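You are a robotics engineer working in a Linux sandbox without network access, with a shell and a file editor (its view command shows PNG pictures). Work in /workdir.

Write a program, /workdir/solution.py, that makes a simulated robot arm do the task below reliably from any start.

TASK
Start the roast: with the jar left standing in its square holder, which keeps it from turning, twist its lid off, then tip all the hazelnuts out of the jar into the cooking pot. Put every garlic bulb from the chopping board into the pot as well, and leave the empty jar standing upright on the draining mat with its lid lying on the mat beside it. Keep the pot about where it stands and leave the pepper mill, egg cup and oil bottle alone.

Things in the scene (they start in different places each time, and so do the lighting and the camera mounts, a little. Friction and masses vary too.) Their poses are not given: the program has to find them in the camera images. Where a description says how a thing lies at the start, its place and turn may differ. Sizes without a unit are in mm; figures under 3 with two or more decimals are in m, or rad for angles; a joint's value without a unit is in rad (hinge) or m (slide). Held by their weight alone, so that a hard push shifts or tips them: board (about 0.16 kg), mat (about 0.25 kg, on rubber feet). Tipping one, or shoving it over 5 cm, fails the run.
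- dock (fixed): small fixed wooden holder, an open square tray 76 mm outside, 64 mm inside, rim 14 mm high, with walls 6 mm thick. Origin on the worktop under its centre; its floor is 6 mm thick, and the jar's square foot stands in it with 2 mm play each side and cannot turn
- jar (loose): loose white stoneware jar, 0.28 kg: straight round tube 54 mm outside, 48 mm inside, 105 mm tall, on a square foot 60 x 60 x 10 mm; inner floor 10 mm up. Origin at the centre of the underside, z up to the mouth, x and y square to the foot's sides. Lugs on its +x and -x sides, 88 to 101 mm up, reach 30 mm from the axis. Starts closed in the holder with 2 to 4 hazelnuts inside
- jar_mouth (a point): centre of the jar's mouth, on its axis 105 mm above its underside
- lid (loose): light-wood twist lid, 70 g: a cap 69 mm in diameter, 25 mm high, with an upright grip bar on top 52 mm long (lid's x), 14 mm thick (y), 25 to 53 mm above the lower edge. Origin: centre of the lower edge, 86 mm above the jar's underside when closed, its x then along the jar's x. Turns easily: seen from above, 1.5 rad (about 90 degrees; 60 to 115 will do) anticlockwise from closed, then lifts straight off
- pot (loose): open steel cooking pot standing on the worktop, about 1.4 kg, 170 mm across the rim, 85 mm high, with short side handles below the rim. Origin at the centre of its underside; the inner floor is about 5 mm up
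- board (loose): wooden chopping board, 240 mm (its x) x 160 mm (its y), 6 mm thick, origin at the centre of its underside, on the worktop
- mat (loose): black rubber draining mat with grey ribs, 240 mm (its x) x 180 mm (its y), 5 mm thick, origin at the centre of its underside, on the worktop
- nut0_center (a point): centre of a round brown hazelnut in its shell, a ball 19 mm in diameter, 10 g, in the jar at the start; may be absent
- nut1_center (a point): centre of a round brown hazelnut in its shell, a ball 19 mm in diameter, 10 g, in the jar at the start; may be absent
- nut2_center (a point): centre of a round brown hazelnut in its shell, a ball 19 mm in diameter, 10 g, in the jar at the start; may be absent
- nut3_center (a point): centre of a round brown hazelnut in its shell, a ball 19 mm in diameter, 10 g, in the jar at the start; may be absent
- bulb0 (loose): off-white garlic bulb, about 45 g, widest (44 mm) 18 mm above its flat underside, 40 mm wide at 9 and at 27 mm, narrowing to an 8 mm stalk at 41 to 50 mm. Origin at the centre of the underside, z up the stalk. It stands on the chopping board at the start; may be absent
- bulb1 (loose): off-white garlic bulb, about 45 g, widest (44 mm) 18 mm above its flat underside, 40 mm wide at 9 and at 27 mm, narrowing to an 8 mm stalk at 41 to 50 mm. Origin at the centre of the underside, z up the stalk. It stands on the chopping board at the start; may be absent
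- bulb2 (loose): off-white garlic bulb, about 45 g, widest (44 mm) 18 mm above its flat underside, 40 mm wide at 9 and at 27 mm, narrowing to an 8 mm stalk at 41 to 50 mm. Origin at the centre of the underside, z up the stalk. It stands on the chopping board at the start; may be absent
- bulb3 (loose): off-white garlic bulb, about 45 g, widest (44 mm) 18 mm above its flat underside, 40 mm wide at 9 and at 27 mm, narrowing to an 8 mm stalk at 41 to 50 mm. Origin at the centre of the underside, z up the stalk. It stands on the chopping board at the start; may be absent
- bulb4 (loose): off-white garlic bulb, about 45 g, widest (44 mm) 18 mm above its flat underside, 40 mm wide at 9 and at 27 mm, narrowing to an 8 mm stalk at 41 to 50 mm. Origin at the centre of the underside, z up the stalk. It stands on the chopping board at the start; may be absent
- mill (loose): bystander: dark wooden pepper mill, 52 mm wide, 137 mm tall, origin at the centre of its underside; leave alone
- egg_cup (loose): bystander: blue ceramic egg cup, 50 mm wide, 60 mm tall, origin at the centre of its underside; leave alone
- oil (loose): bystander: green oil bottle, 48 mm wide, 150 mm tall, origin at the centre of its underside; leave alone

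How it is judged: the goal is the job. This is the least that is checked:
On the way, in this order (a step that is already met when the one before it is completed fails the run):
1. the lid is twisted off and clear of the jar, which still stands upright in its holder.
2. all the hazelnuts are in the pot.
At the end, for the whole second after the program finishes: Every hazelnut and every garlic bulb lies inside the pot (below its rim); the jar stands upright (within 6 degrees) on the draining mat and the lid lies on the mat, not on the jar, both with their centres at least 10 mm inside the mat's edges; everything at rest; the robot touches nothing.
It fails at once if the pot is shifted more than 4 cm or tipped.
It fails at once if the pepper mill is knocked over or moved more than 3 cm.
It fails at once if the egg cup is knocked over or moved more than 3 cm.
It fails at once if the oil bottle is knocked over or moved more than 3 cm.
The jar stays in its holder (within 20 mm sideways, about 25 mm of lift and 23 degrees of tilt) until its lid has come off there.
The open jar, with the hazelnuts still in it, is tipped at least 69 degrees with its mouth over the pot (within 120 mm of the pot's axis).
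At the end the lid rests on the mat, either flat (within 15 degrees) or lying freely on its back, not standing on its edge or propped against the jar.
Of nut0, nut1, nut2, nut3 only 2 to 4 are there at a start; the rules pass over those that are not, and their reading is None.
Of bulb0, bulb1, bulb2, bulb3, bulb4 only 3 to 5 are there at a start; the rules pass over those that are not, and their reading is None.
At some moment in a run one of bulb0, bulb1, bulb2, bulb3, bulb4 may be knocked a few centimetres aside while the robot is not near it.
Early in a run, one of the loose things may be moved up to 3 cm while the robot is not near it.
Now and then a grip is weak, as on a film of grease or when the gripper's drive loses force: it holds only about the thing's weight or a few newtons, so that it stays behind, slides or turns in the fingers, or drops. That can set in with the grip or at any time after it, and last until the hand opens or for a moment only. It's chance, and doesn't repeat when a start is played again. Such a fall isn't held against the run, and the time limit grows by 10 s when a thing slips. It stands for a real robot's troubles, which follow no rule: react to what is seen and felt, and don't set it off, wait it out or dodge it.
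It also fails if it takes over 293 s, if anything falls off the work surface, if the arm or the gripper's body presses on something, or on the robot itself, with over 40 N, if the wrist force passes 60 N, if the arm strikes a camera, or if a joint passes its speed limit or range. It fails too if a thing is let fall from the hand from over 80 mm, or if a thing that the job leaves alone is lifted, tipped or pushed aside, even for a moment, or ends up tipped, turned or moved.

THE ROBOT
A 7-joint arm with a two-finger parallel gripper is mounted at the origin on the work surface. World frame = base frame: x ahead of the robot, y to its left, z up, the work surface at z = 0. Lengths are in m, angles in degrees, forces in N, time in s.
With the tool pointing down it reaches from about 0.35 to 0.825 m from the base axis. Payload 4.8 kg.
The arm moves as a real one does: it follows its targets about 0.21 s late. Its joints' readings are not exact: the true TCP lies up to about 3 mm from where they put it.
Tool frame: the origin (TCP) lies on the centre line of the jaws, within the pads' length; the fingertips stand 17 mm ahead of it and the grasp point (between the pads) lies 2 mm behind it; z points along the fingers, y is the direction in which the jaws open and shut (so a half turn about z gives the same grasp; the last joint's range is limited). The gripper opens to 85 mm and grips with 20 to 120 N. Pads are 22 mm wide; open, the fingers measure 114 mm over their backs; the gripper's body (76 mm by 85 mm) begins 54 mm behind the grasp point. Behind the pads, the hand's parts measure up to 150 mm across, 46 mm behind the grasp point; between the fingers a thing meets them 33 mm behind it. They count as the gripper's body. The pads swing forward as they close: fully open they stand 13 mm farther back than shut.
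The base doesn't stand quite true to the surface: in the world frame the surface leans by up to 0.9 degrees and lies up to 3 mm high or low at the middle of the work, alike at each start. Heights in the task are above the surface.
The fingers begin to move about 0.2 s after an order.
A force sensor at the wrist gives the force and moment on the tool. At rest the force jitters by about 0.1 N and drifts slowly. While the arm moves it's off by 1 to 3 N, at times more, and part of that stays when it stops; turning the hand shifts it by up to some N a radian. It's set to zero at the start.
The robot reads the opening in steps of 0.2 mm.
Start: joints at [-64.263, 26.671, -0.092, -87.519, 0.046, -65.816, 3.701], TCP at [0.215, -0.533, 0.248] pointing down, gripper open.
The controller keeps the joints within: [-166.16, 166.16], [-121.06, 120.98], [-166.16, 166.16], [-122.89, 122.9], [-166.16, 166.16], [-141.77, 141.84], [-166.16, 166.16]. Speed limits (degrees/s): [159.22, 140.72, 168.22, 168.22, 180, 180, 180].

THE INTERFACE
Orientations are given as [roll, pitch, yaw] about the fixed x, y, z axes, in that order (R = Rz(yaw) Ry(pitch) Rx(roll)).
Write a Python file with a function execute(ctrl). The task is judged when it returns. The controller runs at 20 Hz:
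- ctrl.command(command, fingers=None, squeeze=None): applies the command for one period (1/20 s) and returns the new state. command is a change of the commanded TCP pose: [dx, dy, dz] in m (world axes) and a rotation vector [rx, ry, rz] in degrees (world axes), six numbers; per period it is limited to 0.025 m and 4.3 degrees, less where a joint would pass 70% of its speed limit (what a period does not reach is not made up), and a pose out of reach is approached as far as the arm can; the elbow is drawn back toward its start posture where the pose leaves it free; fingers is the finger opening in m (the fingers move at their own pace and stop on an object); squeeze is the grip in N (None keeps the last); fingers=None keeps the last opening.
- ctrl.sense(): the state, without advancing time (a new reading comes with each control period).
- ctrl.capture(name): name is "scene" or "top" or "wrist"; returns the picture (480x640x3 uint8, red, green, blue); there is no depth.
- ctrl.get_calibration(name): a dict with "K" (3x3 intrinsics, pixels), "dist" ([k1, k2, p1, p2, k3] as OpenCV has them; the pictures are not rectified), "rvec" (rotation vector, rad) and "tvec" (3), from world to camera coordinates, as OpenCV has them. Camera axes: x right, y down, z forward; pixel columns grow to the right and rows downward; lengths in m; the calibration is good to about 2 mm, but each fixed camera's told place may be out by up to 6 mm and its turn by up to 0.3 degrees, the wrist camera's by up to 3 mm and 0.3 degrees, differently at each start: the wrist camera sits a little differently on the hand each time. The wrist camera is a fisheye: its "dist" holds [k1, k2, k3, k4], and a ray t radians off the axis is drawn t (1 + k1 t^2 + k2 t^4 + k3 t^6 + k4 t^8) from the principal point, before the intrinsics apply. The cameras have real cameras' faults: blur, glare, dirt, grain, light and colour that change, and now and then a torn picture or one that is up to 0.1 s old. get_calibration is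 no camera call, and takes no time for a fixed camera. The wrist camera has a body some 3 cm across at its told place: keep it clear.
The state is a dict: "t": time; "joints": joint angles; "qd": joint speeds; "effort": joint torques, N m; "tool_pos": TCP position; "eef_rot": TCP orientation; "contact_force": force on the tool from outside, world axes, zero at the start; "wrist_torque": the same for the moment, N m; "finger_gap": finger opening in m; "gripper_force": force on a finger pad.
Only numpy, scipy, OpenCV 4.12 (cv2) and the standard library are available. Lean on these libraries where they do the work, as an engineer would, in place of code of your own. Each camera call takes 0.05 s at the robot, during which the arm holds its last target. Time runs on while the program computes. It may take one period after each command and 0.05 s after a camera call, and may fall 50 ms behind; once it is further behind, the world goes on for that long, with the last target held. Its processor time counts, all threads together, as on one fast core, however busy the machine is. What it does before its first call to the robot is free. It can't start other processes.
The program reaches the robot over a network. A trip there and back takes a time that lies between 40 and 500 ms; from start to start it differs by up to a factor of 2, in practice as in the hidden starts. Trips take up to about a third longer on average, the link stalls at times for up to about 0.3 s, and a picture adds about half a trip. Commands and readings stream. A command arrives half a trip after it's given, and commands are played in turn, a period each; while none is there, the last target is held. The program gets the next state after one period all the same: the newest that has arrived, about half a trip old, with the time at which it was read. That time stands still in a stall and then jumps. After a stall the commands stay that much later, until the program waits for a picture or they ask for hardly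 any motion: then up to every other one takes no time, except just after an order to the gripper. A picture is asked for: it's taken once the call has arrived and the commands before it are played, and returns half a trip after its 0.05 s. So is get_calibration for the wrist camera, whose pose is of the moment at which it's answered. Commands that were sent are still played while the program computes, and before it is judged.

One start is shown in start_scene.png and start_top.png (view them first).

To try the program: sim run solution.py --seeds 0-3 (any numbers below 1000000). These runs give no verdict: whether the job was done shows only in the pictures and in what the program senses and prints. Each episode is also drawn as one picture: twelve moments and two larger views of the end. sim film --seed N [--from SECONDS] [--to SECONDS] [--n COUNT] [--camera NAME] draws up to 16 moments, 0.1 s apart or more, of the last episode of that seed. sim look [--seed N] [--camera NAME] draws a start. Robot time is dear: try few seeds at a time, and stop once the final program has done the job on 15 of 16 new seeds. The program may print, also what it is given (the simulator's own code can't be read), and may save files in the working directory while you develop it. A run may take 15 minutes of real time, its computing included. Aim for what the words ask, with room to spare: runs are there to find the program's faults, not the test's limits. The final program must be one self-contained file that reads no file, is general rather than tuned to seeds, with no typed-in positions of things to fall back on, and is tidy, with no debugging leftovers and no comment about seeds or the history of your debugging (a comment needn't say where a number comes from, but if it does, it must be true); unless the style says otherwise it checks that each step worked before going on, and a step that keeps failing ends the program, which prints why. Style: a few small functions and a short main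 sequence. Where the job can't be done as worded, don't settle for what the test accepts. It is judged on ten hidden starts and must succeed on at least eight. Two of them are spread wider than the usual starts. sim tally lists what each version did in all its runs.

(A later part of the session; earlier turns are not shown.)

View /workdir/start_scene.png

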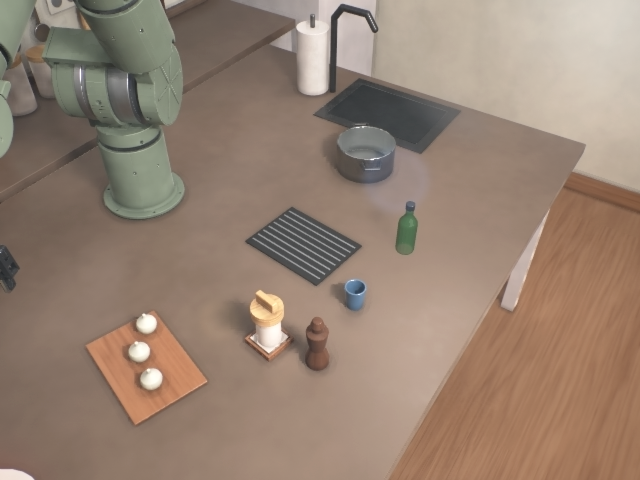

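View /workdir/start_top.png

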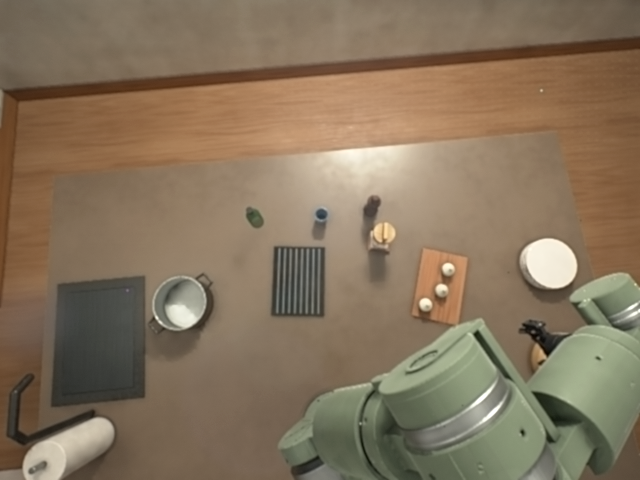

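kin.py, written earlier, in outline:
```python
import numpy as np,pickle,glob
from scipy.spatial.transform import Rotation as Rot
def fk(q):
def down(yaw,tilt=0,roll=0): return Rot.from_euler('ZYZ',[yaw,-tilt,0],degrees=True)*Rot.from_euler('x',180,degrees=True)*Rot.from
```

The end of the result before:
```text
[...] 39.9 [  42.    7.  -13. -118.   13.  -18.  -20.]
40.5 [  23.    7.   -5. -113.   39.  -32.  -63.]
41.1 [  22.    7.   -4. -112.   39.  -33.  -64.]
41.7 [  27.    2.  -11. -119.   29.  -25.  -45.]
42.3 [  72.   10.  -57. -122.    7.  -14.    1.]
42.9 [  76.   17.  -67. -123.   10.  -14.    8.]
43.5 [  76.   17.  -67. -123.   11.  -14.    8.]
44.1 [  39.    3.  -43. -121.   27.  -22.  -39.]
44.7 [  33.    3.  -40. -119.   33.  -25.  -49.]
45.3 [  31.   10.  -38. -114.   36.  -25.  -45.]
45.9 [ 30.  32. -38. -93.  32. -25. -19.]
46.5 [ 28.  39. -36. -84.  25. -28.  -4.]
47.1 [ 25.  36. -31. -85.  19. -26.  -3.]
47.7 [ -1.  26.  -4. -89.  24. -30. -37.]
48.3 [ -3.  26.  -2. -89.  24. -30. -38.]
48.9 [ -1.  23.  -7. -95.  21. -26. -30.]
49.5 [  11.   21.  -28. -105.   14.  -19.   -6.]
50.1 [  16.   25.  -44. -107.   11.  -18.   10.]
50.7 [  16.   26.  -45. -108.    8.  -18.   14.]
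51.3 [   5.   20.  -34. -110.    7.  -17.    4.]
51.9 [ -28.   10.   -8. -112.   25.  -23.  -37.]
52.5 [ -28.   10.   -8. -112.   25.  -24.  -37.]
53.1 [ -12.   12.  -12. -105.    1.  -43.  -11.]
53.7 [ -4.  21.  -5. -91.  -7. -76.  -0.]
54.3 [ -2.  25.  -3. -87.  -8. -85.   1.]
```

```bash
cd /workdir; cat > kin2.py <<'E'
from kin import *
def P(v): return np.array([v[0]*np.cos(np.radians(v[1])),v[0]*np.sin(np.radians(v[1])),v[2]]),down(v[1]+v[3],v[4],v[5]).as_matrix()
def go(q,a,b,n,w):
    Q=[]
    for u in np.linspace(0,1,n): q=track(q,*P(np.array(a)*(1-u)+u*np.array(b)),w,.05); Q.append(q)
    return q,np.degrees(Q)
w=np.array([0,0,1,0,0,0,0])
for r in (.42,.55,.7):
  for beta in (60,90,120,-60,-90,-120):
    a=[.575,-68,.25,0,0,0]; b=[r,0,.25,beta,0,0]; c=[r,0,.2,beta,50,0]; d=[r,0,.065,beta,50,0]; e=[r,0,.2,beta,50,0]
    W=P(d)[0]-.3486*P(d)[1][:,2]-[0,0,.347]; f=[r,0,.14,beta,66,np.sign(beta)*160]; W2=P(f)[0]-.3486*P(f)[1][:,2]-[0,0,.347]
    if max(np.linalg.norm(W),np.linalg.norm(W2))>.84: continue
    q,_=go(Q0,a,b,60,w); q,A=go(q,b,c,40,w); q,B=go(q,c,d,40,w); q1=q; q,C=go(q,d,e,40,w)
    q2,D=go(q,e,f,80,w)
    print(r,beta,round(np.linalg.norm(W),2),np.degrees(q1).round(),round(np.linalg.norm(W2),2),np.degrees(q2).round(),'max',np.abs(np.vstack([A,B,C,D])).max(0).round()[[3,5,6]])
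E
python3 kin2.py
```

```text
0.42 60 0.37 [ -42.   42.    3. -122.   67.  -53. -159.] 0.39 [ -43.   45.   -5. -118.   69.  -75.   -4.] max [123.  75. 159.]
0.42 90 0.5 [ -33.   46.    4. -105.   43.  -66. -151.] 0.53 [-29.  52.  -9. -96.  53. -91.   2.] max [116.  91. 151.]
0.42 120 0.6 [ -23.   52.    5.  -89.   27.  -81. -154.] 0.64 [ -16.   61.  -12.  -76.   41. -107.   -0.] max [117. 107. 154.]
0.42 -60 0.37 [  36.   42.    0. -139.  -85.  -50.  181.] 0.39 [  40.   42.    6. -138.  -76.  -70.   21.] max [140.  70. 181.]
0.42 -90 0.5 [  34.   47.    1. -117.  -47.  -61.  165.] 0.53 [  29.   47.   13. -115.  -51.  -85.   11.] max [118.  85. 165.]
0.42 -120 0.6 [ 24.  53.   2. -97. -28. -77. 164.] 0.64 [  17.   54.   17.  -94.  -36. -101.   12.] max [112. 101. 164.]
0.55 60 0.48 [ -34.   45.    6. -107.   65.  -52. -142.] 0.48 [ -34.   48.   -3. -104.   74.  -74.   10.] max [108.  74. 142.]
0.55 90 0.61 [ -28.   53.    6.  -86.   42.  -72. -138.] 0.64 [-25.  59.  -7. -76.  57. -95.  16.] max [ 98.  95. 138.]
0.55 120 0.72 [ -20.   62.    7.  -64.   27.  -92. -143.] 0.76 [ -17.   71.   -7.  -49.   46. -116.   16.] max [ 99. 116. 143.]
0.55 -60 0.48 [  34.   48.   -8. -120.  -80.  -45.  163.] 0.48 [  30.   46.    3. -123.  -83.  -69.    8.] max [123.  69. 163.]
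0.55 -90 0.61 [ 29.  55.  -2. -96. -46. -66. 151.] 0.64 [ 23.  54.  11. -96. -58. -90.  -1.] max [ 97.  90. 151.]
0.55 -120 0.72 [ 21.  64.   0. -71. -29. -88. 154.] 0.76 [  15.   65.   16.  -67.  -44. -112.   -1.] max [ 92. 112. 154.]
0.7 60 0.61 [ -28.   52.    9.  -85.   58.  -53. -123.] 0.61 [-27.  55.  -2. -82.  75. -72.  26.] max [ 88.  76. 123.]
0.7 90 0.75 [ -23.   65.    8.  -56.   40.  -81. -123.] 0.77 [ -23.   70.   -3.  -46.   60. -100.   35.] max [ 70. 100. 123.]
0.7 -60 0.61 [ 31.  59. -14. -95. -65. -42. 140.] 0.61 [  24.   54.    2. -101.  -84.  -68.   -8.] max [101.  76. 140.]
0.7 -90 0.75 [ 24.  68.  -4. -65. -44. -75. 135.] 0.77 [ 21.  68.   9. -65. -63. -95. -20.] max [ 67.  95. 135.]
```

```bash
cd /workdir; sed -n '1,/^    def pic/p' probe2.py | grep -v "pos={n" > probe3.py; cat >> probe3.py <<'E'
    ts=[]
    for x,y in[(.62,-.42),(.36,-.05),(.36,.15),(.66,.45)]:
        az=np.degrees(np.arctan2(y,x)); R=down(az)
        move([x,y,.22],R,wait=0,fingers=0.); move([x,y,.035],R,wait=20)
        f0=ctrl.sense()['contact_force'][2]; z=.035; n=len(log)
        while z>0:
            z-=.0003; s=step(np.array([x,y,z]),R)
            if s['contact_force'][2]-f0>4: break
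        for i in range(10): step(np.array([x,y,z]),R)
        print([(round(l['cp'][2]*1e3,1),round(l['tool_pos'][2]*1e3,1),round(l['contact_force'][2]-f0,1)) for l in log[-18::2]].__repr__().replace('np.float64',''))
        move([x,y,.22],R,wait=0)
E
time sim run probe3.py --seeds 2
```

```text
seed 2: stopped at 18.35 s: the force at the wrist passed 60 N (18.35 s, 0.07 s of it while the program computed)
  peaks (forces smoothed over 0.04 s; joint_speed as a share of its limit): {'wrist_N': 60.75, 'joint_speed': 0.38}
  printed:
    4.4 [-37.  57.  11. -65. -11. -59.   9.] err [-0.5 -0.1  1.8] [-0.07 -0.05  0.01] F [-0.2  0.   0.2]
    [((12.2), (14.6), (-0.2)), ((11.6), (14.0), (-0.1)), ((11.0), (13.4), (-0.2)), ((10.4), (12.9), (1.7)), ((10.1), (12.7), (17.7)), ((10.1), (12.7), (22.1)), ((10.1), (12.7), (27.4)), ((10.1), (12.7), (27.3)), ((10.1), (12.7), (30.7))]
    14.2 [  13.   35.  -20. -123.   26.  -26.  -19.] err [ 1.5 -0.2  2.4] [ 0.04 -0.34 -0.02] F [0.  0.7 0.2]
seed 2 drawn, picture: /workdir/pics/film_18_2.png
1 run

real	0m38.243s
user	0m0.045s
sys	0m0.025s
```

```bash
cd /workdir; sed -i 's/z-=.0003/z-=.00008/; s/f0>4/f0>1.5/; s/for i in range(10): step/for i in range(0): step/; s/\[(.62,-.42),(.36,-.05),(.36,.15),(.66,.45)\]/[(.62,-.42),(.40,-.05),(.66,.45),(.34,.42)]/; s/\.035/.026/g; s/log\[-18::2\]/log[-6:]/' probe3.py; sed -i 's/^        move(\[x,y,.22\],R,wait=0)$/        step(np.array([x,y,z+.003]),R); move([x,y,.22],R,wait=0)/' probe3.py; time sim run probe3.py --seeds 2
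```

```text
seed 2: ran (54.4 s, 0.07 s of it while the program computed)
  peaks (forces smoothed over 0.04 s; joint_speed as a share of its limit): {'wrist_N': 16.15, 'joint_speed': 0.32}
  printed:
    4.4 [-37.  57.  11. -65. -11. -59.   9.] err [-0.6 -0.   1.6] [-0.06 -0.03  0.01] F [0.3 0.3 0. ]
    [((12.1), (13.2), (0.2)), ((12.0), (13.1), (-0.1)), ((11.9), (13.0), (-0.1)), ((11.8), (12.9), (0.3)), ((11.8), (12.9), (0.5)), ((11.7), (12.8), (3.1))]
    18.5 [   4.   33.   -7. -122.   10.  -25.   -4.] err [ 0.9 -0.3  2.4] [ 0.01 -0.3  -0.02] F [-0.1  0.7  0.2]
    [((12.6), (13.9), (-0.3)), ((12.5), (13.8), (-0.2)), ((12.4), (13.8), (-0.2)), ((12.3), (13.7), (-0.1)), ((12.2), (13.6), (0.1)), ((12.2), (13.5), (7.8))]
    33.0 [ 31.  63.  14. -51. -14. -66.   9.] err [ 0.2 -0.3  2.2] [ 0.07 -0.13 -0.03] F [-0.6  0.7  0.2]
    [((15.8), (16.9), (0.0)), ((15.7), (16.8), (-0.2)), ((15.6), (16.7), (-0.1)), ((15.5), (16.7), (-0.0)), ((15.4), (16.6), (0.2)), ((15.4), (16.6), (3.8))]
    44.2 [  55.   40.    0. -104.   -1.  -36.    4.] err [-0.8 -1.7  1.8] [ 0.06 -0.05 -0.01] F [-0.6  1.   0.1]
    [((14.1), (15.3), (0.0)), ((14.0), (15.2), (0.1)), ((13.9), (15.1), (-0.2)), ((13.8), (15.0), (-0.1)), ((13.8), (14.9), (1.4)), ((13.7), (14.9), (8.0))]
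seed 2 drawn, picture: /workdir/pics/film_19_2.png
1 run

real	1m33.806s
user	0m0.041s
sys	0m0.016s
```

```bash
cd /workdir; cat > solution.py <<'E'
"""Start the roast: open the jar, tip its hazelnuts into the pot, add the garlic.

Things are found by matching the outlines of their known shapes in the camera pictures.
A place is (x, y, z) in m. A hand pose is (x, y, z, heading, tilt, roll), angles in degrees:
the fingers point down, swung by `tilt` towards `heading`, and turned by `roll` about themselves.
"""
from collections import namedtuple
from itertools import product

import cv2
import numpy as np
from scipy.ndimage import uniform_filter1d
from scipy.optimize import least_squares
from scipy.spatial.transform import Rotation

UP = np.array([0, 0, 1.0])
TRIES = 4


class Failure(Exception):
    """A step that could not be done."""


def surface(x, y):
    """The point of the worktop at (x, y); its lean was measured by touch."""
    return np.array([x, y, -0.0028 + 0.0048 * (x - 0.5) + 0.004 * y])


def bearing(point):
    return np.degrees(np.arctan2(point[1], point[0]))


def turn(yaw, pitch=0.0):
    return Rotation.from_euler("ZY", [yaw, pitch], degrees=True).as_matrix()


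def wrap(angle, low, period=180):
    return (angle - low) % period + low


def apart(a, b):
    return np.hypot(a[0] - b[0], a[1] - b[1])


# ---------------------------------------------------------------- seeing

def lathe(*profile):
    """Points on a round body, from (radius, height) pairs in mm."""
    a = np.linspace(0, 2 * np.pi, 36, endpoint=False)
    return np.vstack([np.c_[r * np.cos(a), r * np.sin(a), np.full_like(a, z)] for r, z in profile]) / 1000


def box(length, width, bottom, top):
    return np.array(list(product((-length / 2, length / 2), (-width / 2, width / 2), (bottom, top)))) / 1000


# A shape is a list of convex parts, each with the step in Lab colour expected on entering its outline.
ANY, DARK, WHITE, STEEL = None, (-.5, 0, 0), (.3, -.5, -.4), (0, -.4, -.9)
ORANGE, YELLOW, BROWN = (0, .7, .7), (.15, -.2, .9), (-.4, .5, 0)
GREEN, BLUE = (-.1, -1, 0), (-.1, 0, -1)
CAP = lathe((34.5, 0), (34.5, 25))
LID_SEAT = 0.086 * UP
SHAPES = {
    "mat": [(box(240, 180, 0, 5), DARK)],
    "board": [(box(240, 160, 0, 6), ORANGE)],
    "pot": [(lathe((86, 85)), STEEL), (lathe((86, 85)), ANY), (lathe((82, 0), (86, 85)), ANY)],
    "jar": [(CAP + LID_SEAT, YELLOW), (CAP + LID_SEAT, ANY), (lathe((40, 7)), ANY)],
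    "egg cup": [(lathe((20, 0), (25, 60)), BLUE)],
    "oil": [(lathe((24, 0), (24, 90), (10, 125)), GREEN)],
    "mill": [(lathe((26, 0), (26, 20), (22, 105), (10, 137)), BROWN)],
}
LID = [(CAP, YELLOW), (CAP, ANY)]
BAR = [(box(52, 14, 25, 53), ANY), (box(52, 14, 53, 53), ANY)]
DOCK = [(box(76, 76, 14, 14), ANY), (box(62, 62, 15, 15), WHITE)]
OPEN_JAR = [(lathe((27, 105)), ANY), (lathe((27, 16), (27, 105)), WHITE)]
BULB = [(lathe((12, 0), (20, 9), (22, 18), (20, 27), (11, 36)), WHITE)]

Match = namedtuple("Match", "at yaw score")


class View:
    """A picture together with its camera's geometry."""

    def __init__(self, ctrl, name, correction=(0, 0, 0)):
        picture, cal = ctrl.capture(name), ctrl.get_calibration(name)
        self.lab = cv2.cvtColor(cv2.GaussianBlur(picture, (0, 0), 0.9).astype("f4") / 255, cv2.COLOR_RGB2Lab)
        self.K, self.dist, self.fisheye = np.array(cal["K"], float), np.ravel(cal["dist"]), name == "wrist"
        self.R = Rotation.from_rotvec(np.ravel(cal["rvec"])).as_matrix()
        self.eye = -self.R.T @ (np.ravel(cal["tvec"]) - correction)

    def project(self, points):
        local = (np.atleast_2d(points) - self.eye) @ self.R.T
        project = cv2.fisheye.projectPoints if self.fisheye else cv2.projectPoints
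        return project(local[None], np.zeros(3), np.zeros(3), self.K, self.dist)[0].reshape(-1, 2)

    def colours(self, pixels):
        return cv2.remap(self.lab, pixels.astype("f4"), None, cv2.INTER_LINEAR, borderMode=cv2.BORDER_REPLICATE)

    def outline(self, points, count=48):
        """Evenly spaced pixels round a convex part, and the outward normals there."""
        corners = cv2.convexHull(self.project(points).astype("f4"))[:, 0]
        sides = np.roll(corners, -1, axis=0) - corners
        lengths = np.linalg.norm(sides, axis=1)
        ends = np.cumsum(lengths)
        along = (np.arange(count) + 0.5) / count * ends[-1]
        i = np.searchsorted(ends, along)
        tangents = sides[i] / lengths[i, None]
        return corners[i] + tangents * (along - ends[i] + lengths[i])[:, None], tangents[:, ::-1] * [1, -1]


def agreement(views, shape, at, rotation, shifts, step):
    """How well the pictures show the shape (1 at best) at each of the places `at + shifts`."""
    total = 0
    for view, (part, colour) in product(views, shape):
        points = part @ rotation.T + at
        centre = points.mean(axis=0)
        pixels, normals = view.outline(points)
        pixels = pixels + (view.project(centre + shifts) - view.project(centre))[:, None]
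        reach = max(1.8, 0.7 * step * view.K[0, 0] / np.linalg.norm(centre - view.eye))
        change = view.colours(pixels - reach * normals) - view.colours(pixels + reach * normals)
        if colour is ANY:
            change = np.linalg.norm(change * np.float32([.4, 1, 1]), axis=2)
        else:
            change = change @ np.float32(colour)
        total = total + (change / (4 + np.abs(change))).mean(axis=1)
    return total / len(views) / len(shape)


def grid(span, step, rise=0.0):
    across, upward = (step * np.arange(-round(s / step), round(s / step) + 1) for s in (span, rise))
    return np.stack(np.meshgrid(across, across, upward), axis=-1).reshape(-1, 3)


def best_match(views, shape, at, yaws, shifts, step):
    scores = np.array([agreement(views, shape, at, turn(yaw), shifts, step) for yaw in yaws])
    i, j = np.unravel_index(scores.argmax(), scores.shape)
    return Match(at + shifts[j], yaws[i], scores[i, j])


def locate(views, shape, at, span, yaws=(0.0,), rise=0.0):
    """The best match within `span` of a place (and `rise` of its height), from coarse to fine."""
    for step in (0.004, 0.0015, 0.0005):
        match = best_match(views, shape, at, yaws, grid(span, step, rise), step)
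        at, span, rise = match.at, 1.2 * step, 1.5 * step * (rise > 0)
        if len(yaws) > 1:
            yaws = match.yaw + (yaws[1] - yaws[0]) * np.linspace(-2 / 3, 2 / 3, 5)
    return match


def scan(views, shape, yaws=(0.0,), tile=0.1, step=0.005):
    """The best match in each tile of the worktop's working area, best first."""
    shifts = grid(tile / 2, step)
    tiles = product(np.arange(0.3 + tile / 2, 0.95, tile), np.arange(-0.6, 0.61, tile))
    return sorted((best_match(views, shape, surface(*xy), yaws, shifts, step) for xy in tiles), key=lambda m: -m.score)


def peaks(views, shape, at, span, floor, spacing):
    """Every separate match within `span` of a place that scores at least `floor`."""
    places, scores, step = [], [], 0.003
    for offset in grid(span - 0.03, 0.06):
        shifts = grid(0.03, step)
        places.extend(at + offset + shifts)
        scores.extend(agreement(views, shape, at + offset, np.eye(3), shifts, step))
    found = []
    for i in np.argsort(scores)[::-1]:
        if scores[i] < floor:
            break
        if all(apart(places[i], other.at) > spacing for other in found):
            found.append(Match(places[i], 0.0, scores[i]))
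    return found


# ---------------------------------------------------------------- reach and clearance

LINKS = [(0, 0, .347), (0, 0, 0), (0, .1096, .4634), (0, 0, 0), (0, -.0832, .4012), (0, 0, 0), (0, -.0638, 0)]
AXES = np.array([(0, 0, 1), (0, 1, 0), (0, 0, 1), (0, -1, 0), (0, 0, 1), (0, -1, 0), (0, 0, 1)], float)
HAND_LENGTH = 0.3486
SAFE_JOINTS = np.array([160, 115, 5, 120, 160, 135, 160])


def attitude(pose):
    heading, tilt, roll = pose[3:]
    return Rotation.from_euler("ZYXZ", [heading, -tilt, 180, roll], degrees=True).as_matrix()


def reachable(pose):
    """Whether the arm takes the pose with its elbow up and every joint clear of its limits."""
    goal = attitude(pose) * [-1, -1, 1]

    def miss(joints):
        place, rotation = np.zeros(3), np.eye(3)
        for link, joint in zip(LINKS, Rotation.from_rotvec(AXES * joints[:, None], degrees=True).as_matrix()):
            place, rotation = place + rotation @ link, rotation @ joint
        return np.r_[place + HAND_LENGTH * rotation[:, 2] - pose[:3], 0.2 * (rotation - goal).ravel()]

    last = np.clip(bearing(pose) - pose[3] + pose[5], -150, 150)
    guess = [bearing(pose), 45, 0, -90, 0, -65, last]
    return least_squares(miss, guess, bounds=(-SAFE_JOINTS, SAFE_JOINTS), max_nfev=25).cost < 1e-6


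def hand_balls(gap):
    """Balls (x, y, z, radius) in the tool frame that cover the fingers, body, wrist and camera."""
    half = 500 * gap
    balls = [(84, -18, -125, 22), (55, -10, -130, 20)]
    for side in (-1, 1):
        balls += [(0, side * (half + 3), 4, 12), (0, side * (half + 6), -18, 14), (0, side * (44 + .28 * half), -48, 19)]
    for a, z in product(np.linspace(0, 2 * np.pi, 12, endpoint=False), (-58, -90, -125, -160, -200, -240, -280)):
        balls.append((39 * np.cos(a), 43 * np.sin(a), z, 3))
    return np.array(balls) / 1000


def clearance(poses, balls, posts):
    """The least distance over the poses between the balls and upright posts (x, y, top, radius)."""
    centres = np.vstack([balls[:, :3] @ attitude(pose).T + pose[:3] for pose in poses])[:, None]
    beside = np.linalg.norm(centres[..., :2] - posts[:, :2], axis=2) - posts[:, 3]
    above = centres[..., 2] - posts[:, 2]
    distance = np.hypot(beside.clip(0), above.clip(0)) + np.maximum(beside, above).clip(None, 0)
    return (distance - np.tile(balls[:, 3], len(poses))[:, None]).min()


def choose(options, balls, posts, what):
    """From (cost in m, poses) options, the reachable poses with the best clearance for their cost."""
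    rated = [(min(clearance(poses, balls, posts), 0.025), cost, poses) for cost, poses in options]
    for room, _, poses in sorted(rated, key=lambda r: r[1] - r[0]):
        if room > -0.004 and all(pose[4] == 0 or reachable(pose) for pose in (poses[0], poses[-1])):
            return poses
    raise Failure(f"there is no room for the hand to {what}")


# ---------------------------------------------------------------- moving

def between(start, end, share):
    """Poses along a straight line, which is bent outward where it would pass close to the base."""
    poses = start + np.outer(share, end - start)
    least = np.interp(share, [0, 1], [min(np.hypot(*pose[:2]), 0.48) for pose in (start, end)])
    poses[:, :2] *= np.maximum(1, least / np.hypot(*poses[:, :2].T))[:, None]
    return poses


def raised(pose, height):
    return pose + np.r_[0, 0, height, 0, 0, 0]


class Arm:
    """Smooth motion of the hand, and its fingers."""

    FAST, SLOW, CREEP = (0.33, 65), (0.08, 25), (0.02, 13)  # m/s, degrees/s

    def __init__(self, ctrl):
        self.ctrl, self.state = ctrl, ctrl.sense()
        self.pose = np.r_[self.state["tool_pos"], self.state["eef_rot"][2], 0, 0]

    @property
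    def gap(self):
        return self.state["finger_gap"]

    def send(self, start, rotation, end, **fingers):
        spin = Rotation.from_matrix(attitude(end) @ rotation.T).as_rotvec(degrees=True)
        self.state = self.ctrl.command(np.r_[end[:3] - start[:3], spin], **fingers)

    def step(self, pose, **fingers):
        self.send(self.pose, attitude(self.pose), pose, **fingers)
        self.pose = pose

    def wait(self, seconds):
        for _ in range(round(20 * seconds)):
            self.step(self.pose)

    def actual(self):
        """The measured place and rotation of the tool."""
        return np.array(self.state["tool_pos"]), Rotation.from_euler("xyz", self.state["eef_rot"], degrees=True).as_matrix()

    def move(self, *legs, until=None):
        """Follow (pose, speed) legs with rounded corners; True if `until` cut the motion short."""
        path = [self.pose] * 8
        for pose, (speed, spin) in legs:
            change = pose - path[-1]
            count = int(20 * max(np.linalg.norm(change[:3]) / speed, np.linalg.norm(change[3:]) / spin)) + 1
            path.extend(between(path[-1], pose, np.arange(1, count + 1) / count))
        path = np.array(path + [path[-1]] * 8)
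        for width in (7, 3):
            path = uniform_filter1d(path, width, axis=0, mode="nearest")
        for pose in path[4:-4]:
            self.step(pose)
            if until and until():
                return True
        return False

    def settle(self):
        """Wait until the arm has caught up with its target and stands still."""
        self.wait(0.3)
        for _ in range(30):
            if apart(self.actual()[0], self.pose) < 0.005 and np.abs(self.state["qd"]).max() < 1.0:
                break
            self.wait(0.05)

    def trim(self):
        """Settle in free space and take out what is left of the tracking error."""
        self.settle()
        place, rotation = self.actual()
        self.send(place, rotation, self.pose)

    def fingers(self, gap, squeeze=None):
        """Order an opening and wait until the fingers have stopped."""
        self.step(self.pose, fingers=gap, squeeze=squeeze)
        gaps = []
        while len(gaps) < 60 and abs(self.gap - gap) > 0.002:
            self.wait(0.05)
            gaps.append(self.gap)
            if len(gaps) > 6 and np.ptp(gaps[-6:]) < 0.0005 and self.state["gripper_force"] > 5 and gap < self.gap:
                break

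    def lower(self, pose, speed):
        """Go down to a pose, but stop and ease off if the hand meets something; True if it did."""
        rest = np.array(self.state["contact_force"])
        pressed = lambda: np.linalg.norm(self.state["contact_force"] - rest) > 9
        met = self.move((pose, speed), until=pressed)
        if met:
            self.step(np.r_[self.pose[:2], max(self.actual()[0][2], self.pose[2]) + 0.002, self.pose[3:]])
        self.settle()
        return met


# ---------------------------------------------------------------- the kitchen

POSTS = {  # (height, radius) of upright cylinders that cover each thing
    "pot": [(.085, .088), (.076, .12)], "jar": [(.139, .036), (.016, .054)], "lid": [(.053, .028), (.025, .036)],
    "egg cup": [(.06, .026)], "oil": [(.15, .026)], "mill": [(.137, .027)], "bulb": [(.05, .008), (.034, .022)],
}


class Kitchen:
    """The arm, the cameras and what is known of the things on the worktop."""

    def __init__(self, ctrl):
        self.ctrl, self.arm = ctrl, Arm(ctrl)
        self.things, self.bulbs = {}, []
        self.camera_correction = np.zeros(3)

    def at(self, name):
        return self.things[name].at

    def fixed_views(self):
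        return [View(self.ctrl, "top"), View(self.ctrl, "scene")]

    def wrist_view(self):
        self.arm.settle()
        return View(self.ctrl, "wrist", self.camera_correction)

    def posts(self, *ignored):
        items = [(name, m.at) for name, m in self.things.items()] + [("bulb", at) for at in self.bulbs]
        return np.array([[*at[:2], at[2] + height, radius] for name, at in items if name not in ignored
                         for height, radius in POSTS.get(name, ())])

    def travel(self, goal, load=(), until=None):
        """Go to a pose by the lowest route on which the hand and its load clear everything."""
        start, posts = self.arm.pose, self.posts()
        balls = np.vstack([hand_balls(self.arm.gap), *load])
        for level in np.arange(min(start[2], goal[2]), 0.32, 0.015):
            first, last = (raised(pose, max(0, level - pose[2])) for pose in (start, goal))
            if clearance(between(first, last, np.linspace(0, 1, 25)), balls, posts) > 0.025:
                break
        return self.arm.move((first, Arm.FAST), (last, Arm.FAST), (goal, Arm.FAST), until=until)

    def look(self, at, height=0.21, back=0.04):
        """The wrist camera's view of a place from above."""
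        heading = bearing(at)
        reach = np.clip(np.hypot(*at[:2]) - back, 0.38, 0.74)
        self.travel(np.r_[turn(heading) @ [reach, 0, height], heading, 0, 0])
        return self.wrist_view()


def survey(k):
    """Find every thing with the fixed cameras."""
    views = k.fixed_views()
    for name, shape in SHAPES.items():
        flat = name in ("mat", "board")
        matches = scan(views, shape, np.arange(-90, 90, 7.5), 0.2, 0.009) if flat else scan(views, shape)
        free = (m for m in matches if all(apart(m.at, other.at) > 0.05 for other in k.things.values()))
        k.things[name] = next(free)
        update(k, views, [name], 0.012)
        if k.things[name].score < 0.25:
            raise Failure(f"the {name} is not to be seen")
    k.bulbs = find_bulbs(k, views)


def update(k, views, names, span=0.036):
    """Find things again near where they were, since they may have been moved."""
    for name in names:
        old = k.things[name]
        yaws = old.yaw + np.arange(-12, 13, 4) if name in ("mat", "board") else (0.0,)
        new = locate(views, SHAPES[name], surface(*old.at[:2]), span, yaws)
        if span < 0.02 or new.score > 0.25:
            k.things[name] = new


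def on_slab(slab, at, half_sizes):
    return np.all(np.abs((at - slab.at) @ turn(slab.yaw))[:2] < half_sizes)


def find_bulbs(k, views):
    """The bulbs on the chopping board or just beside it."""
    board = k.things["board"]
    found = peaks(views, BULB, board.at + 0.006 * UP, 0.15, 0.42, 0.035)
    print("  bulbs", [(np.round(m.at, 3).tolist(), round(float(m.score), 2)) for m in found])
    return [locate(views, BULB, m.at, 0.004).at for m in found if on_slab(board, m.at, (0.13, 0.09))]


# ---------------------------------------------------------------- the lid

BAR_GRIP = 0.048  # TCP above the lid's lower edge
LID_LOAD = np.array([[0, 0, 0.02, 0.044]])


def sight_lid(k):
    """Measure the closed jar from two opposite sides, which also shows the wrist camera's offset."""
    views, fits = [], []
    for side in (-90, 90):
        jar = k.at("jar")
        k.travel(np.r_[jar[:2], 0.21, bearing(jar) + side, 0, 0])
        views.append(k.wrist_view())
        fits.append(locate(views[-1:], LID, surface(*jar[:2]) + LID_SEAT, 0.04))
        k.things["jar"] = fits[-1]._replace(at=fits[-1].at - LID_SEAT)
    error = (fits[1].at - fits[0].at) / 2
    print("  lid fits", fits, error)
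    if np.linalg.norm(error) > 0.008 or min(fit.score for fit in fits) < 0.3:
        return None
    k.camera_correction -= views[1].R @ error
    views[0].eye += error
    views[1].eye -= error
    lid = fits[0].at + error
    bar = locate(views, BAR, lid, 0, np.arange(-90, 90, 3.0))
    dock = locate(views, DOCK, lid - LID_SEAT, 0.004, bar.yaw + np.arange(-45, 45, 3.0))
    print("  bar", bar, dock, bearing(lid))
    k.things["jar"] = Match(lid - LID_SEAT, dock.yaw, dock.score)
    return Match(lid, bar.yaw, bar.score)


def twist_off_lid(k):
    """Turn the lid by its bar and lift it clear of the jar."""
    arm = k.arm
    for _ in range(TRIES):
        arm.step(arm.pose, fingers=0.085)
        lid = sight_lid(k)
        if lid is None:
            continue
        grip = np.r_[lid.at + BAR_GRIP * UP, wrap(lid.yaw, bearing(lid.at) - 120), 0, 0]
        arm.step(arm.pose, fingers=0.045)
        arm.move((raised(grip, 0.035), Arm.FAST))
        arm.trim()
        arm.lower(grip, Arm.SLOW)
        print("  before", arm.state["contact_force"], arm.actual()[0] - grip[:3])
        arm.fingers(0, 25)
        print("  grip", arm.gap, arm.state["contact_force"])
        arm.move((arm.pose + [0, 0, 0.001, 87, 0, 0], Arm.SLOW))
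        arm.settle()
        print("  turned", arm.gap, arm.state["contact_force"])
        arm.move((raised(arm.pose, 0.007), Arm.CREEP))
        arm.settle()
        print("  raised", arm.gap, arm.state["contact_force"])
        arm.move((raised(arm.pose, 0.025), (0.04, 25)), (raised(arm.pose, 0.07), Arm.SLOW))
        if 0.011 < arm.gap < 0.018:
            return
    raise Failure("the lid does not come off")


def lay_lid(k):
    """Lay the lid that is in the hand at one end of the mat."""
    arm = k.arm
    k.wrist_view()
    update(k, k.fixed_views(), ["mat", "pot", "egg cup", "oil", "mill"])
    mat = k.things["mat"]
    spots = [mat.at + turn(mat.yaw) @ [x, y, 0.005] for x in (-0.06, 0.06) for y in (0, 0.025)]
    options = [(0.02 * np.hypot(*spot[:2]) + 2e-5 * abs(a), [np.r_[spot + (BAR_GRIP + 0.003) * UP, bearing(spot) + a, 0, 0]])
               for spot in spots for a in range(-90, 91, 30)]
    [pose] = choose(options, hand_balls(0.045), k.posts(), "lay the lid down")
    k.travel(raised(pose, 0.03), LID_LOAD)
    arm.trim()
    arm.lower(pose, Arm.CREEP)
    arm.fingers(0.045)
    arm.move((raised(arm.pose, 0.05), Arm.FAST))
    k.things["lid"] = Match(pose[:3] - (BAR_GRIP + 0.003) * UP, 0, 0)


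# ---------------------------------------------------------------- the jar

JAR_GRIP = 0.063  # TCP above the jar's underside: the pads lie just below the lugs
JAR_HEIGHT = 0.105
Hold = namedtuple("Hold", "base tilt")  # the jar's origin in the tool frame; the tilt that holds it upright


def holding_pose(hold, base, heading):
    angles = np.r_[0, 0, 0, heading, hold.tilt, 0]
    return np.r_[base - attitude(angles) @ hold.base, angles[3:]]


def jar_axis(hold):
    """The direction of the jar's mouth in the tool frame."""
    return attitude(np.r_[0, 0, 0, 0, hold.tilt, 0]).T @ UP


def jar_load(hold):
    return np.array([[*hold.base + height * jar_axis(hold), 0.042] for height in (0.025, 0.055, 0.085)])


def grasp_jar(k):
    """Take the open jar from the side, with a slanting hand that leaves the mouth free."""
    arm, jar = k.arm, k.things["jar"]
    options = []
    for tilt, side in product((50, 42, 35), range(55, 140, 5)):
        heading = bearing(jar.at) + side
        off_lugs = abs(wrap(heading - jar.yaw - 90, -90))
        pose = np.r_[jar.at + JAR_GRIP * UP - 0.002 * attitude(np.r_[0, 0, 0, heading, tilt, 0])[:, 2], heading, tilt, 0]
        options.append((3e-4 * (50 - tilt) + 2e-4 * off_lugs, [pose]))
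    [grip] = choose(options, hand_balls(0.085), k.posts("jar"), "take the jar")
    print("  jar grip", grip, grip[3] - bearing(grip), clearance([grip], hand_balls(0.085), k.posts("jar")))
    near = raised(grip, 0.02) - np.r_[0.02 * attitude(grip)[:, 2], 0, 0, 0]
    arm.step(arm.pose, fingers=0.085)
    k.travel(raised(near, 0.09))
    arm.move((near, Arm.FAST))
    arm.trim()
    arm.lower(grip, Arm.SLOW)
    k.wrist_view()
    arm.fingers(0, 70)
    print("  grip", arm.gap, arm.state["contact_force"])
    k.wrist_view()
    arm.move((raised(grip, 0.03), Arm.SLOW))
    k.wrist_view()
    print("  lifted", arm.gap, arm.state["contact_force"])
    del k.things["jar"]
    return Hold(attitude(grip).T @ (jar.at - grip[:3]), grip[4])


def pouring_poses(pot, hold, heading, lift):
    """Roll the hand about its fingers, which swings the jar over while its mouth stays above the pot."""
    poses = []
    for roll in (0, 40, 80, 100, 120, 140, 160):
        angles = np.r_[0, 0, 0, heading, np.interp(roll, [0, 100], [hold.tilt, 116 - hold.tilt]), roll]
        axis = attitude(angles) @ jar_axis(hold)
        hang = max(JAR_HEIGHT * axis[2] + 0.042 * np.hypot(*axis[:2]), 0.032)
        mouth = pot + (0.102 + lift + hang) * UP - 0.03 * axis * [1, 1, 0]
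        poses.append(np.r_[mouth - JAR_HEIGHT * axis - attitude(angles) @ hold.base, angles[3:]])
    return poses


def pour(k, hold):
    arm, pot = k.arm, k.at("pot")
    options = [(0.4 * lift + 1e-4 * abs(side - 90), pouring_poses(pot, hold, bearing(pot) + side, lift))
               for side, lift in product(range(50, 140, 10), (0, 0.012, 0.025, 0.04))]
    poses = choose(options, hand_balls(0.054), k.posts(), "tip the jar")
    print("  pour", poses[-1], poses[-1][3] - bearing(pot), clearance(poses, hand_balls(0.054), k.posts()))
    k.travel(poses[0], jar_load(hold))
    k.wrist_view()
    arm.move(*[(pose, (0.1, 50 if pose[5] < 90 else 22)) for pose in poses[1:]])
    arm.wait(0.8)
    k.wrist_view()
    arm.move(*[(pose, Arm.FAST) for pose in poses[-2::-1]])
    k.wrist_view()


def stand_jar(k, hold):
    arm, mat = k.arm, k.things["mat"]
    balls = np.vstack([hand_balls(0.085), jar_load(hold)])
    options = []
    for x, y, side in product((-0.06, -0.03, 0, 0.03, 0.06), (-0.03, 0, 0.03), range(60, 135, 15)):
        spot = mat.at + turn(mat.yaw) @ [x, y, 0.008]
        options.append((0.03 * np.hypot(x, 2 * y) + 5e-5 * abs(side - 90), [holding_pose(hold, spot, bearing(spot) + side)]))
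    [pose] = choose(options, balls, k.posts(), "stand the jar on the mat")
    k.travel(raised(pose, 0.025), jar_load(hold))
    arm.trim()
    k.wrist_view()
    arm.step(arm.pose, fingers=0, squeeze=20)
    arm.lower(pose, Arm.CREEP)
    arm.fingers(0.085)
    away = raised(arm.pose, 0.02) - np.r_[0.02 * attitude(pose)[:, 2], 0, 0, 0]
    arm.move((away, Arm.SLOW), (raised(away, 0.09), Arm.FAST))
    k.things["jar"] = Match(pose[:3] + attitude(pose) @ hold.base - 0.003 * UP, pose[3] + 90, 0)


# ---------------------------------------------------------------- the garlic

BULB_GRIP = 0.022  # TCP above the bulb's underside
BULB_LOAD = np.array([[0, 0, 0.002, 0.024]])


def move_bulb(k, count):
    """Take one of the bulbs and let it go low in the pot, at the `count`th of five places."""
    arm, pot = k.arm, k.at("pot")
    bulb = k.bulbs.pop(0)
    options = [(3e-5 * abs(a), [np.r_[bulb + BULB_GRIP * UP, bearing(bulb) + a, 0, 0]]) for a in range(-135, 136, 15)]
    [grip] = choose(options, hand_balls(0.068), k.posts(), "take a bulb")
    arm.step(arm.pose, fingers=0.068)
    k.travel(raised(grip, 0.055))
    arm.trim()
    arm.lower(grip, Arm.SLOW)
    arm.fingers(0, 30)
    print("  bulb", arm.gap, arm.state["contact_force"], arm.state["t"])
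    arm.move((raised(grip, 0.05), Arm.FAST))
    outward = bearing(pot) + 72 * count
    spot = pot + turn(outward) @ [0.043, 0, 0.072]
    drop = np.r_[spot, wrap(outward, bearing(pot) - 90), 0, 0]
    k.travel(raised(drop, 0.065), BULB_LOAD)
    arm.lower(drop, Arm.SLOW)
    print("  bulb at pot", arm.gap, arm.state["contact_force"], arm.state["t"])
    arm.fingers(0.058)
    arm.move((raised(drop, 0.06), Arm.FAST))


def execute(ctrl):
    cv2.setNumThreads(1)
    k = Kitchen(ctrl)
    try:
        survey(k)
        print(k.things)
        twist_off_lid(k)
        lay_lid(k)
        k.look(k.at("jar"), back=0.084)
        hold = grasp_jar(k)
        pour(k, hold)
        stand_jar(k, hold)
        k.look(k.at("jar"), back=0.084)
        update(k, [k.look(k.at("pot"))], ["pot"])
        for count in range(8):
            k.arm.step(k.arm.pose, fingers=0.068)
            view = k.look(k.at("board"))
            update(k, [view], ["board"])
            k.bulbs = find_bulbs(k, [view])
            if not k.bulbs:
                break
            move_bulb(k, count)
        k.look(k.at("pot"))
        k.fixed_views()
    except Failure as failure:
        print("Stopped:", failure)
E
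cat > wrap.txt <<'E'

# ---- development recorder
import pickle as _pk, time as _tm, traceback as _tb
_execute = execute
class _Rec:
    def __init__(s, c): s.c=c; s.log=[]; s.pics=[]
    def sense(s): return s.c.sense()
    def command(s, cmd, **k):
        r=s.c.command(cmd, **k); s.log.append(dict(r, cmd=np.array(cmd), **k)); return r
    def capture(s, n):
        im=s.c.capture(n); s.pics.append([n, cv2.imencode('.png',im)[1] if 0 else im, None, s.c.sense()]); return im
    def get_calibration(s, n):
        c=s.c.get_calibration(n); s.pics[-1][2]=c; return c
def execute(ctrl):
    r=_Rec(ctrl); name='/workdir/d/r%d.pkl'%(_tm.time()*1000); print('REC',name); np.set_printoptions(precision=4,suppress=True,linewidth=200)
    try: _execute(r)
    except Exception: print(_tb.format_exc())
    finally: _pk.dump((r.log,r.pics),open(name,'wb'))
E
cat > go.sh <<'E'
#!/bin/bash
cat solution.py $2 wrap.txt > dev.py; sim run dev.py --seeds $1
E
chmod +x go.sh
cat > t0.py <<'E'
import pickle,glob,time,numpy as np, solution as S,cv2
cv2.setNumThreads(1)
class C:
    def __init__(s,d): s.d=d
    def sense(s): return s.d['s']
    def capture(s,n): return s.d[n][0]
    def get_calibration(s,n): return s.d[n][1]
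if __name__=='__main__':
  for f in sorted(glob.glob('d/p*.pkl'))[:3]:
    k=S.Kitchen(C(pickle.load(open(f,'rb')))); t=time.time(); S.survey(k); print(time.time()-t,{n:(m.at.round(3)[:2].tolist(),round(float(m.yaw)),round(float(m.score),2)) for n,m in k.things.items()})
  for r in (.38,.42,.5,.6,.7):
    t=time.time();print(r,[b for b in range(50,145,5) if S.reachable(np.r_[r,0,.063,b,50,0])],[b for b in range(50,145,5) if S.reachable(np.r_[r,0,.14,b,66,160])],time.time()-t)
E
OMP_NUM_THREADS=1 python3 t0.py
```

```text
  bulbs [([0.567, 0.393, 0.005], 0.56), ([0.537, 0.486, 0.005], 0.55), ([0.498, 0.42, 0.005], 0.54), ([0.42, 0.438, 0.005], 0.5), ([0.441, 0.507, 0.005], 0.48)]
7.016761779785156 {'mat': ([0.417, 0.185], -5, 0.59), 'board': ([0.51, 0.45], -21, 0.47), 'pot': ([0.621, -0.235], 0, 0.59), 'jar': ([0.564, -0.046], 0, 0.5), 'egg cup': ([0.697, 0.05], 0, 0.61), 'oil': ([0.7, 0.194], 0, 0.51), 'mill': ([0.837, -0.103], 0, 0.64)}
  bulbs [([0.652, -0.105, 0.003], 0.73), ([0.577, -0.102, 0.003], 0.71), ([0.514, -0.063, 0.003], 0.67)]
6.190032958984375 {'mat': ([0.466, 0.365], 0, 0.66), 'board': ([0.565, -0.078], 9, 0.61), 'pot': ([0.557, 0.125], 0, 0.59), 'jar': ([0.451, -0.328], 0, 0.61), 'egg cup': ([0.73, -0.014], 0, 0.72), 'oil': ([0.734, 0.215], 0, 0.68), 'mill': ([0.698, -0.217], 0, 0.49)}
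  bulbs [([0.411, 0.351, 0.004], 0.72), ([0.492, 0.357, 0.004], 0.72), ([0.357, 0.423, 0.004], 0.64)]
6.7563886642456055 {'mat': ([0.497, -0.115], -2, 0.71), 'board': ([0.408, 0.402], 0, 0.59), 'pot': ([0.621, 0.138], 0, 0.65), 'jar': ([0.53, -0.312], 0, 0.61), 'egg cup': ([0.716, 0.015], 0, 0.71), 'oil': ([0.734, 0.305], 0, 0.77), 'mill': ([0.684, -0.202], 0, 0.58)}
Traceback (most recent call last):
  File "/workdir/t0.py", line 12, in <module>
    t=time.time();print(r,[b for b in range(50,145,5) if S.reachable(np.r_[r,0,.063,b,50,0])],[b for b in range(50,145,5) if S.reachable(np.r_[r,0,.14,b,66,160])],time.time()-t)
                                                         ~~~~~~~~~~~^^^^^^^^^^^^^^^^^^^^^^^^
  File "/workdir/solution.py", line 188, in reachable
    goal = attitude(pose) * [-1, -1, 1]
           ~~~~~~~~^^^^^^
  File "/workdir/solution.py", line 183, in attitude
    return Rotation.from_euler("ZYXZ", [heading, -tilt, 180, roll], degrees=True).as_matrix()
           ~~~~~~~~~~~~~~~~~~~^^^^^^^^^^^^^^^^^^^^^^^^^^^^^^^^^^^^^^^^^^^^^^^^^^^
  File "scipy/spatial/transform/_rotation.pyx", line 1413, in scipy.spatial.transform._rotation.Rotation.from_euler
ValueError: Expected axis specification to be a non-empty string of upto 3 characters, got ZYXZ
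```

```bash
cd /workdir; sed -i 's/Rotation.from_euler("ZYXZ", \[heading, -tilt, 180, roll\], degrees=True).as_matrix()/Rotation.from_euler("ZYZ", [heading, -tilt, -roll], degrees=True).as_matrix() * [1, -1, -1]/' solution.py; sed -i 's/\[:3\]:/[:0]:/' t0.py; OMP_NUM_THREADS=1 python3 t0.py && time ./go.sh 2
```

```text
0.38 [70, 75, 80, 85, 90, 95, 100, 105, 110, 115, 120, 125, 130, 135] [65, 70, 75, 80, 85, 90, 95, 100, 105, 110, 115, 120, 125, 130, 135, 140] 0.3128690719604492
0.42 [65, 70, 75, 80, 85, 90, 95, 100, 105, 110, 115, 120, 125, 130, 135, 140] [60, 65, 70, 75, 80, 85, 90, 95, 100, 105, 110, 115, 120, 125, 130, 135, 140] 0.30101799964904785
0.5 [50, 55, 60, 65, 70, 75, 80, 85, 90, 95, 100, 105, 110, 115, 120, 125, 130, 135, 140] [50, 55, 60, 65, 70, 75, 80, 85, 90, 95, 100, 105, 110, 115, 120, 125, 130, 135, 140] 0.27415013313293457
0.6 [50, 55, 60, 65, 70, 75, 80, 85, 90, 95, 100, 105, 110, 115, 120, 125, 130, 135, 140] [50, 55, 60, 65, 70, 75, 80, 85, 90, 95, 100, 105, 110, 115, 120, 125, 130] 0.3029055595397949
0.7 [50, 55, 60, 65, 70, 75, 80, 85, 90, 95, 100, 105, 110, 115, 120] [50, 55, 60, 65, 70, 75, 80, 85, 90, 95, 100, 105, 110] 0.4388103485107422
seed 2: ran (146.0 s, 4.22 s of it while the program computed)
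  peaks (forces smoothed over 0.04 s; joint_speed as a share of its limit): {'wrist_N': 35.35, 'joint_speed': 0.68}
  printed:
    REC /workdir/d/r1799220986535.pkl
      bulbs [([0.532, 0.23, 0.004], 0.71), ([0.4, 0.311, 0.004], 0.65), ([0.482, 0.296, 0.004], 0.62), ([0.44, 0.389, 0.004], 0.62)]
    {'mat': Match(at=array([ 0.3725, -0.4305, -0.0051]), yaw=np.float64(2.2222222222222223), score=np.float32(0.5551082)), 'board': Match(at=array([ 0.4875,  0.311 , -0.0016]), yaw=np.float64(-29.555555555555557), score=np.float32(0.5411837)), 'pot': Match(at=array([ 0.557 ,  0.017 , -0.0025]), yaw=0.0, score=np.float32(0.6033273)), 'jar': Match(at=array([ 0.454 , -0.218 , -0.0039]), yaw=0.0, score=np.float32(0.63952965)), 'egg cup': Match(at=array([ 0.725 ,  0.028 , -0.0016]), yaw=0.0, score=np.float32(0.7210036)), 'oil': Match(at=array([ 0.733 ,  0.25  , -0.0007]), yaw=0.0, score=np.float32(0.5811105)), 'mill': Match(at=array([ 0.7415, -0.197 , -0.0024]), yaw=0.0, score=np.float32(0.58738))}
      lid fits [Match(at=array([ 0.4585, -0.2215,  0.0821]), yaw=0.0, score=np.float32(0.5768422)), Match(at=array([ 0.456 , -0.231 ,  0.0821]), yaw=0.0, score=np.float32(0.43811205))] [-0.0013 -0.0048  0.    ]
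      bar Match(at=array([ 0.4592, -0.2253,  0.0821]), yaw=np.float64(-23.666666666666668), score=np.float32(0.35600767)) Match(at=array([ 0.4562, -0.2278, -0.0039]), yaw=np.float64(-22.666666666666668), score=np.float32(0.34901333)) -26.32647709879354
      before [-0.079   0.5111  0.0286] [-0.0005  0.0002 -0.0013]
      grip 0.013578 [-0.2879  0.486   6.7119]
      turned 0.013578 [-0.9836  0.5592 -0.5226]
      raised 0.013578 [-0.7893  0.5226 -0.2103]
      jar grip [ 0.4567 -0.2277  0.0604 68.6735 50.      0.    ] 95.1713667766596 0.10244769384392512
      grip 0.051522 [-2.8538  1.151   5.7094]
      lifted 0.051522 [-1.02    0.4768 -2.7842]
      pour [  0.5368   0.0779   0.161   91.7466  66.     160.    ] 90.0 0.02580712661818269
      bulbs [([0.436, 0.382, 0.004], 0.75), ([0.397, 0.304, 0.004], 0.73), ([0.505, 0.256, 0.004], 0.6), ([0.476, 0.292, 0.004], 0.56)]
      bulb 0.04185 [ 1.9788  5.6831 22.0536] 91.65
      bulb at pot 0.041478 [-0.015   0.7333 -0.4462] 96.75
      bulbs [([0.397, 0.304, 0.004], 0.73), ([0.505, 0.256, 0.004], 0.59), ([0.476, 0.292, 0.004], 0.58)]
      bulb 0.04185 [-3.3327  8.7436 33.7588] 105.1333
      bulb at pot 0.041664 [-0.8619  0.7771 -0.1674] 109.8333
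      bulbs [([0.505, 0.256, 0.004], 0.65), ([0.476, 0.292, 0.004], 0.5)]
      bulb 0.041664 [-1.2905  0.3423 10.967 ] 121.1167
      bulb at pot 0.041478 [ 0.0733  0.2623 -0.3054] 124.5667
      bulbs [([0.476, 0.289, 0.004], 0.53)]
      bulb 0.041664 [ 2.792   5.8727 23.4443] 133.75
      bulb at pot 0.041478 [-0.5909  0.9207 -0.1629] 137.5
      bulbs []
seed 2 drawn, picture: /workdir/pics/film_20_2.png
1 run

real	4m49.675s
user	0m0.043s
sys	0m0.024s
```

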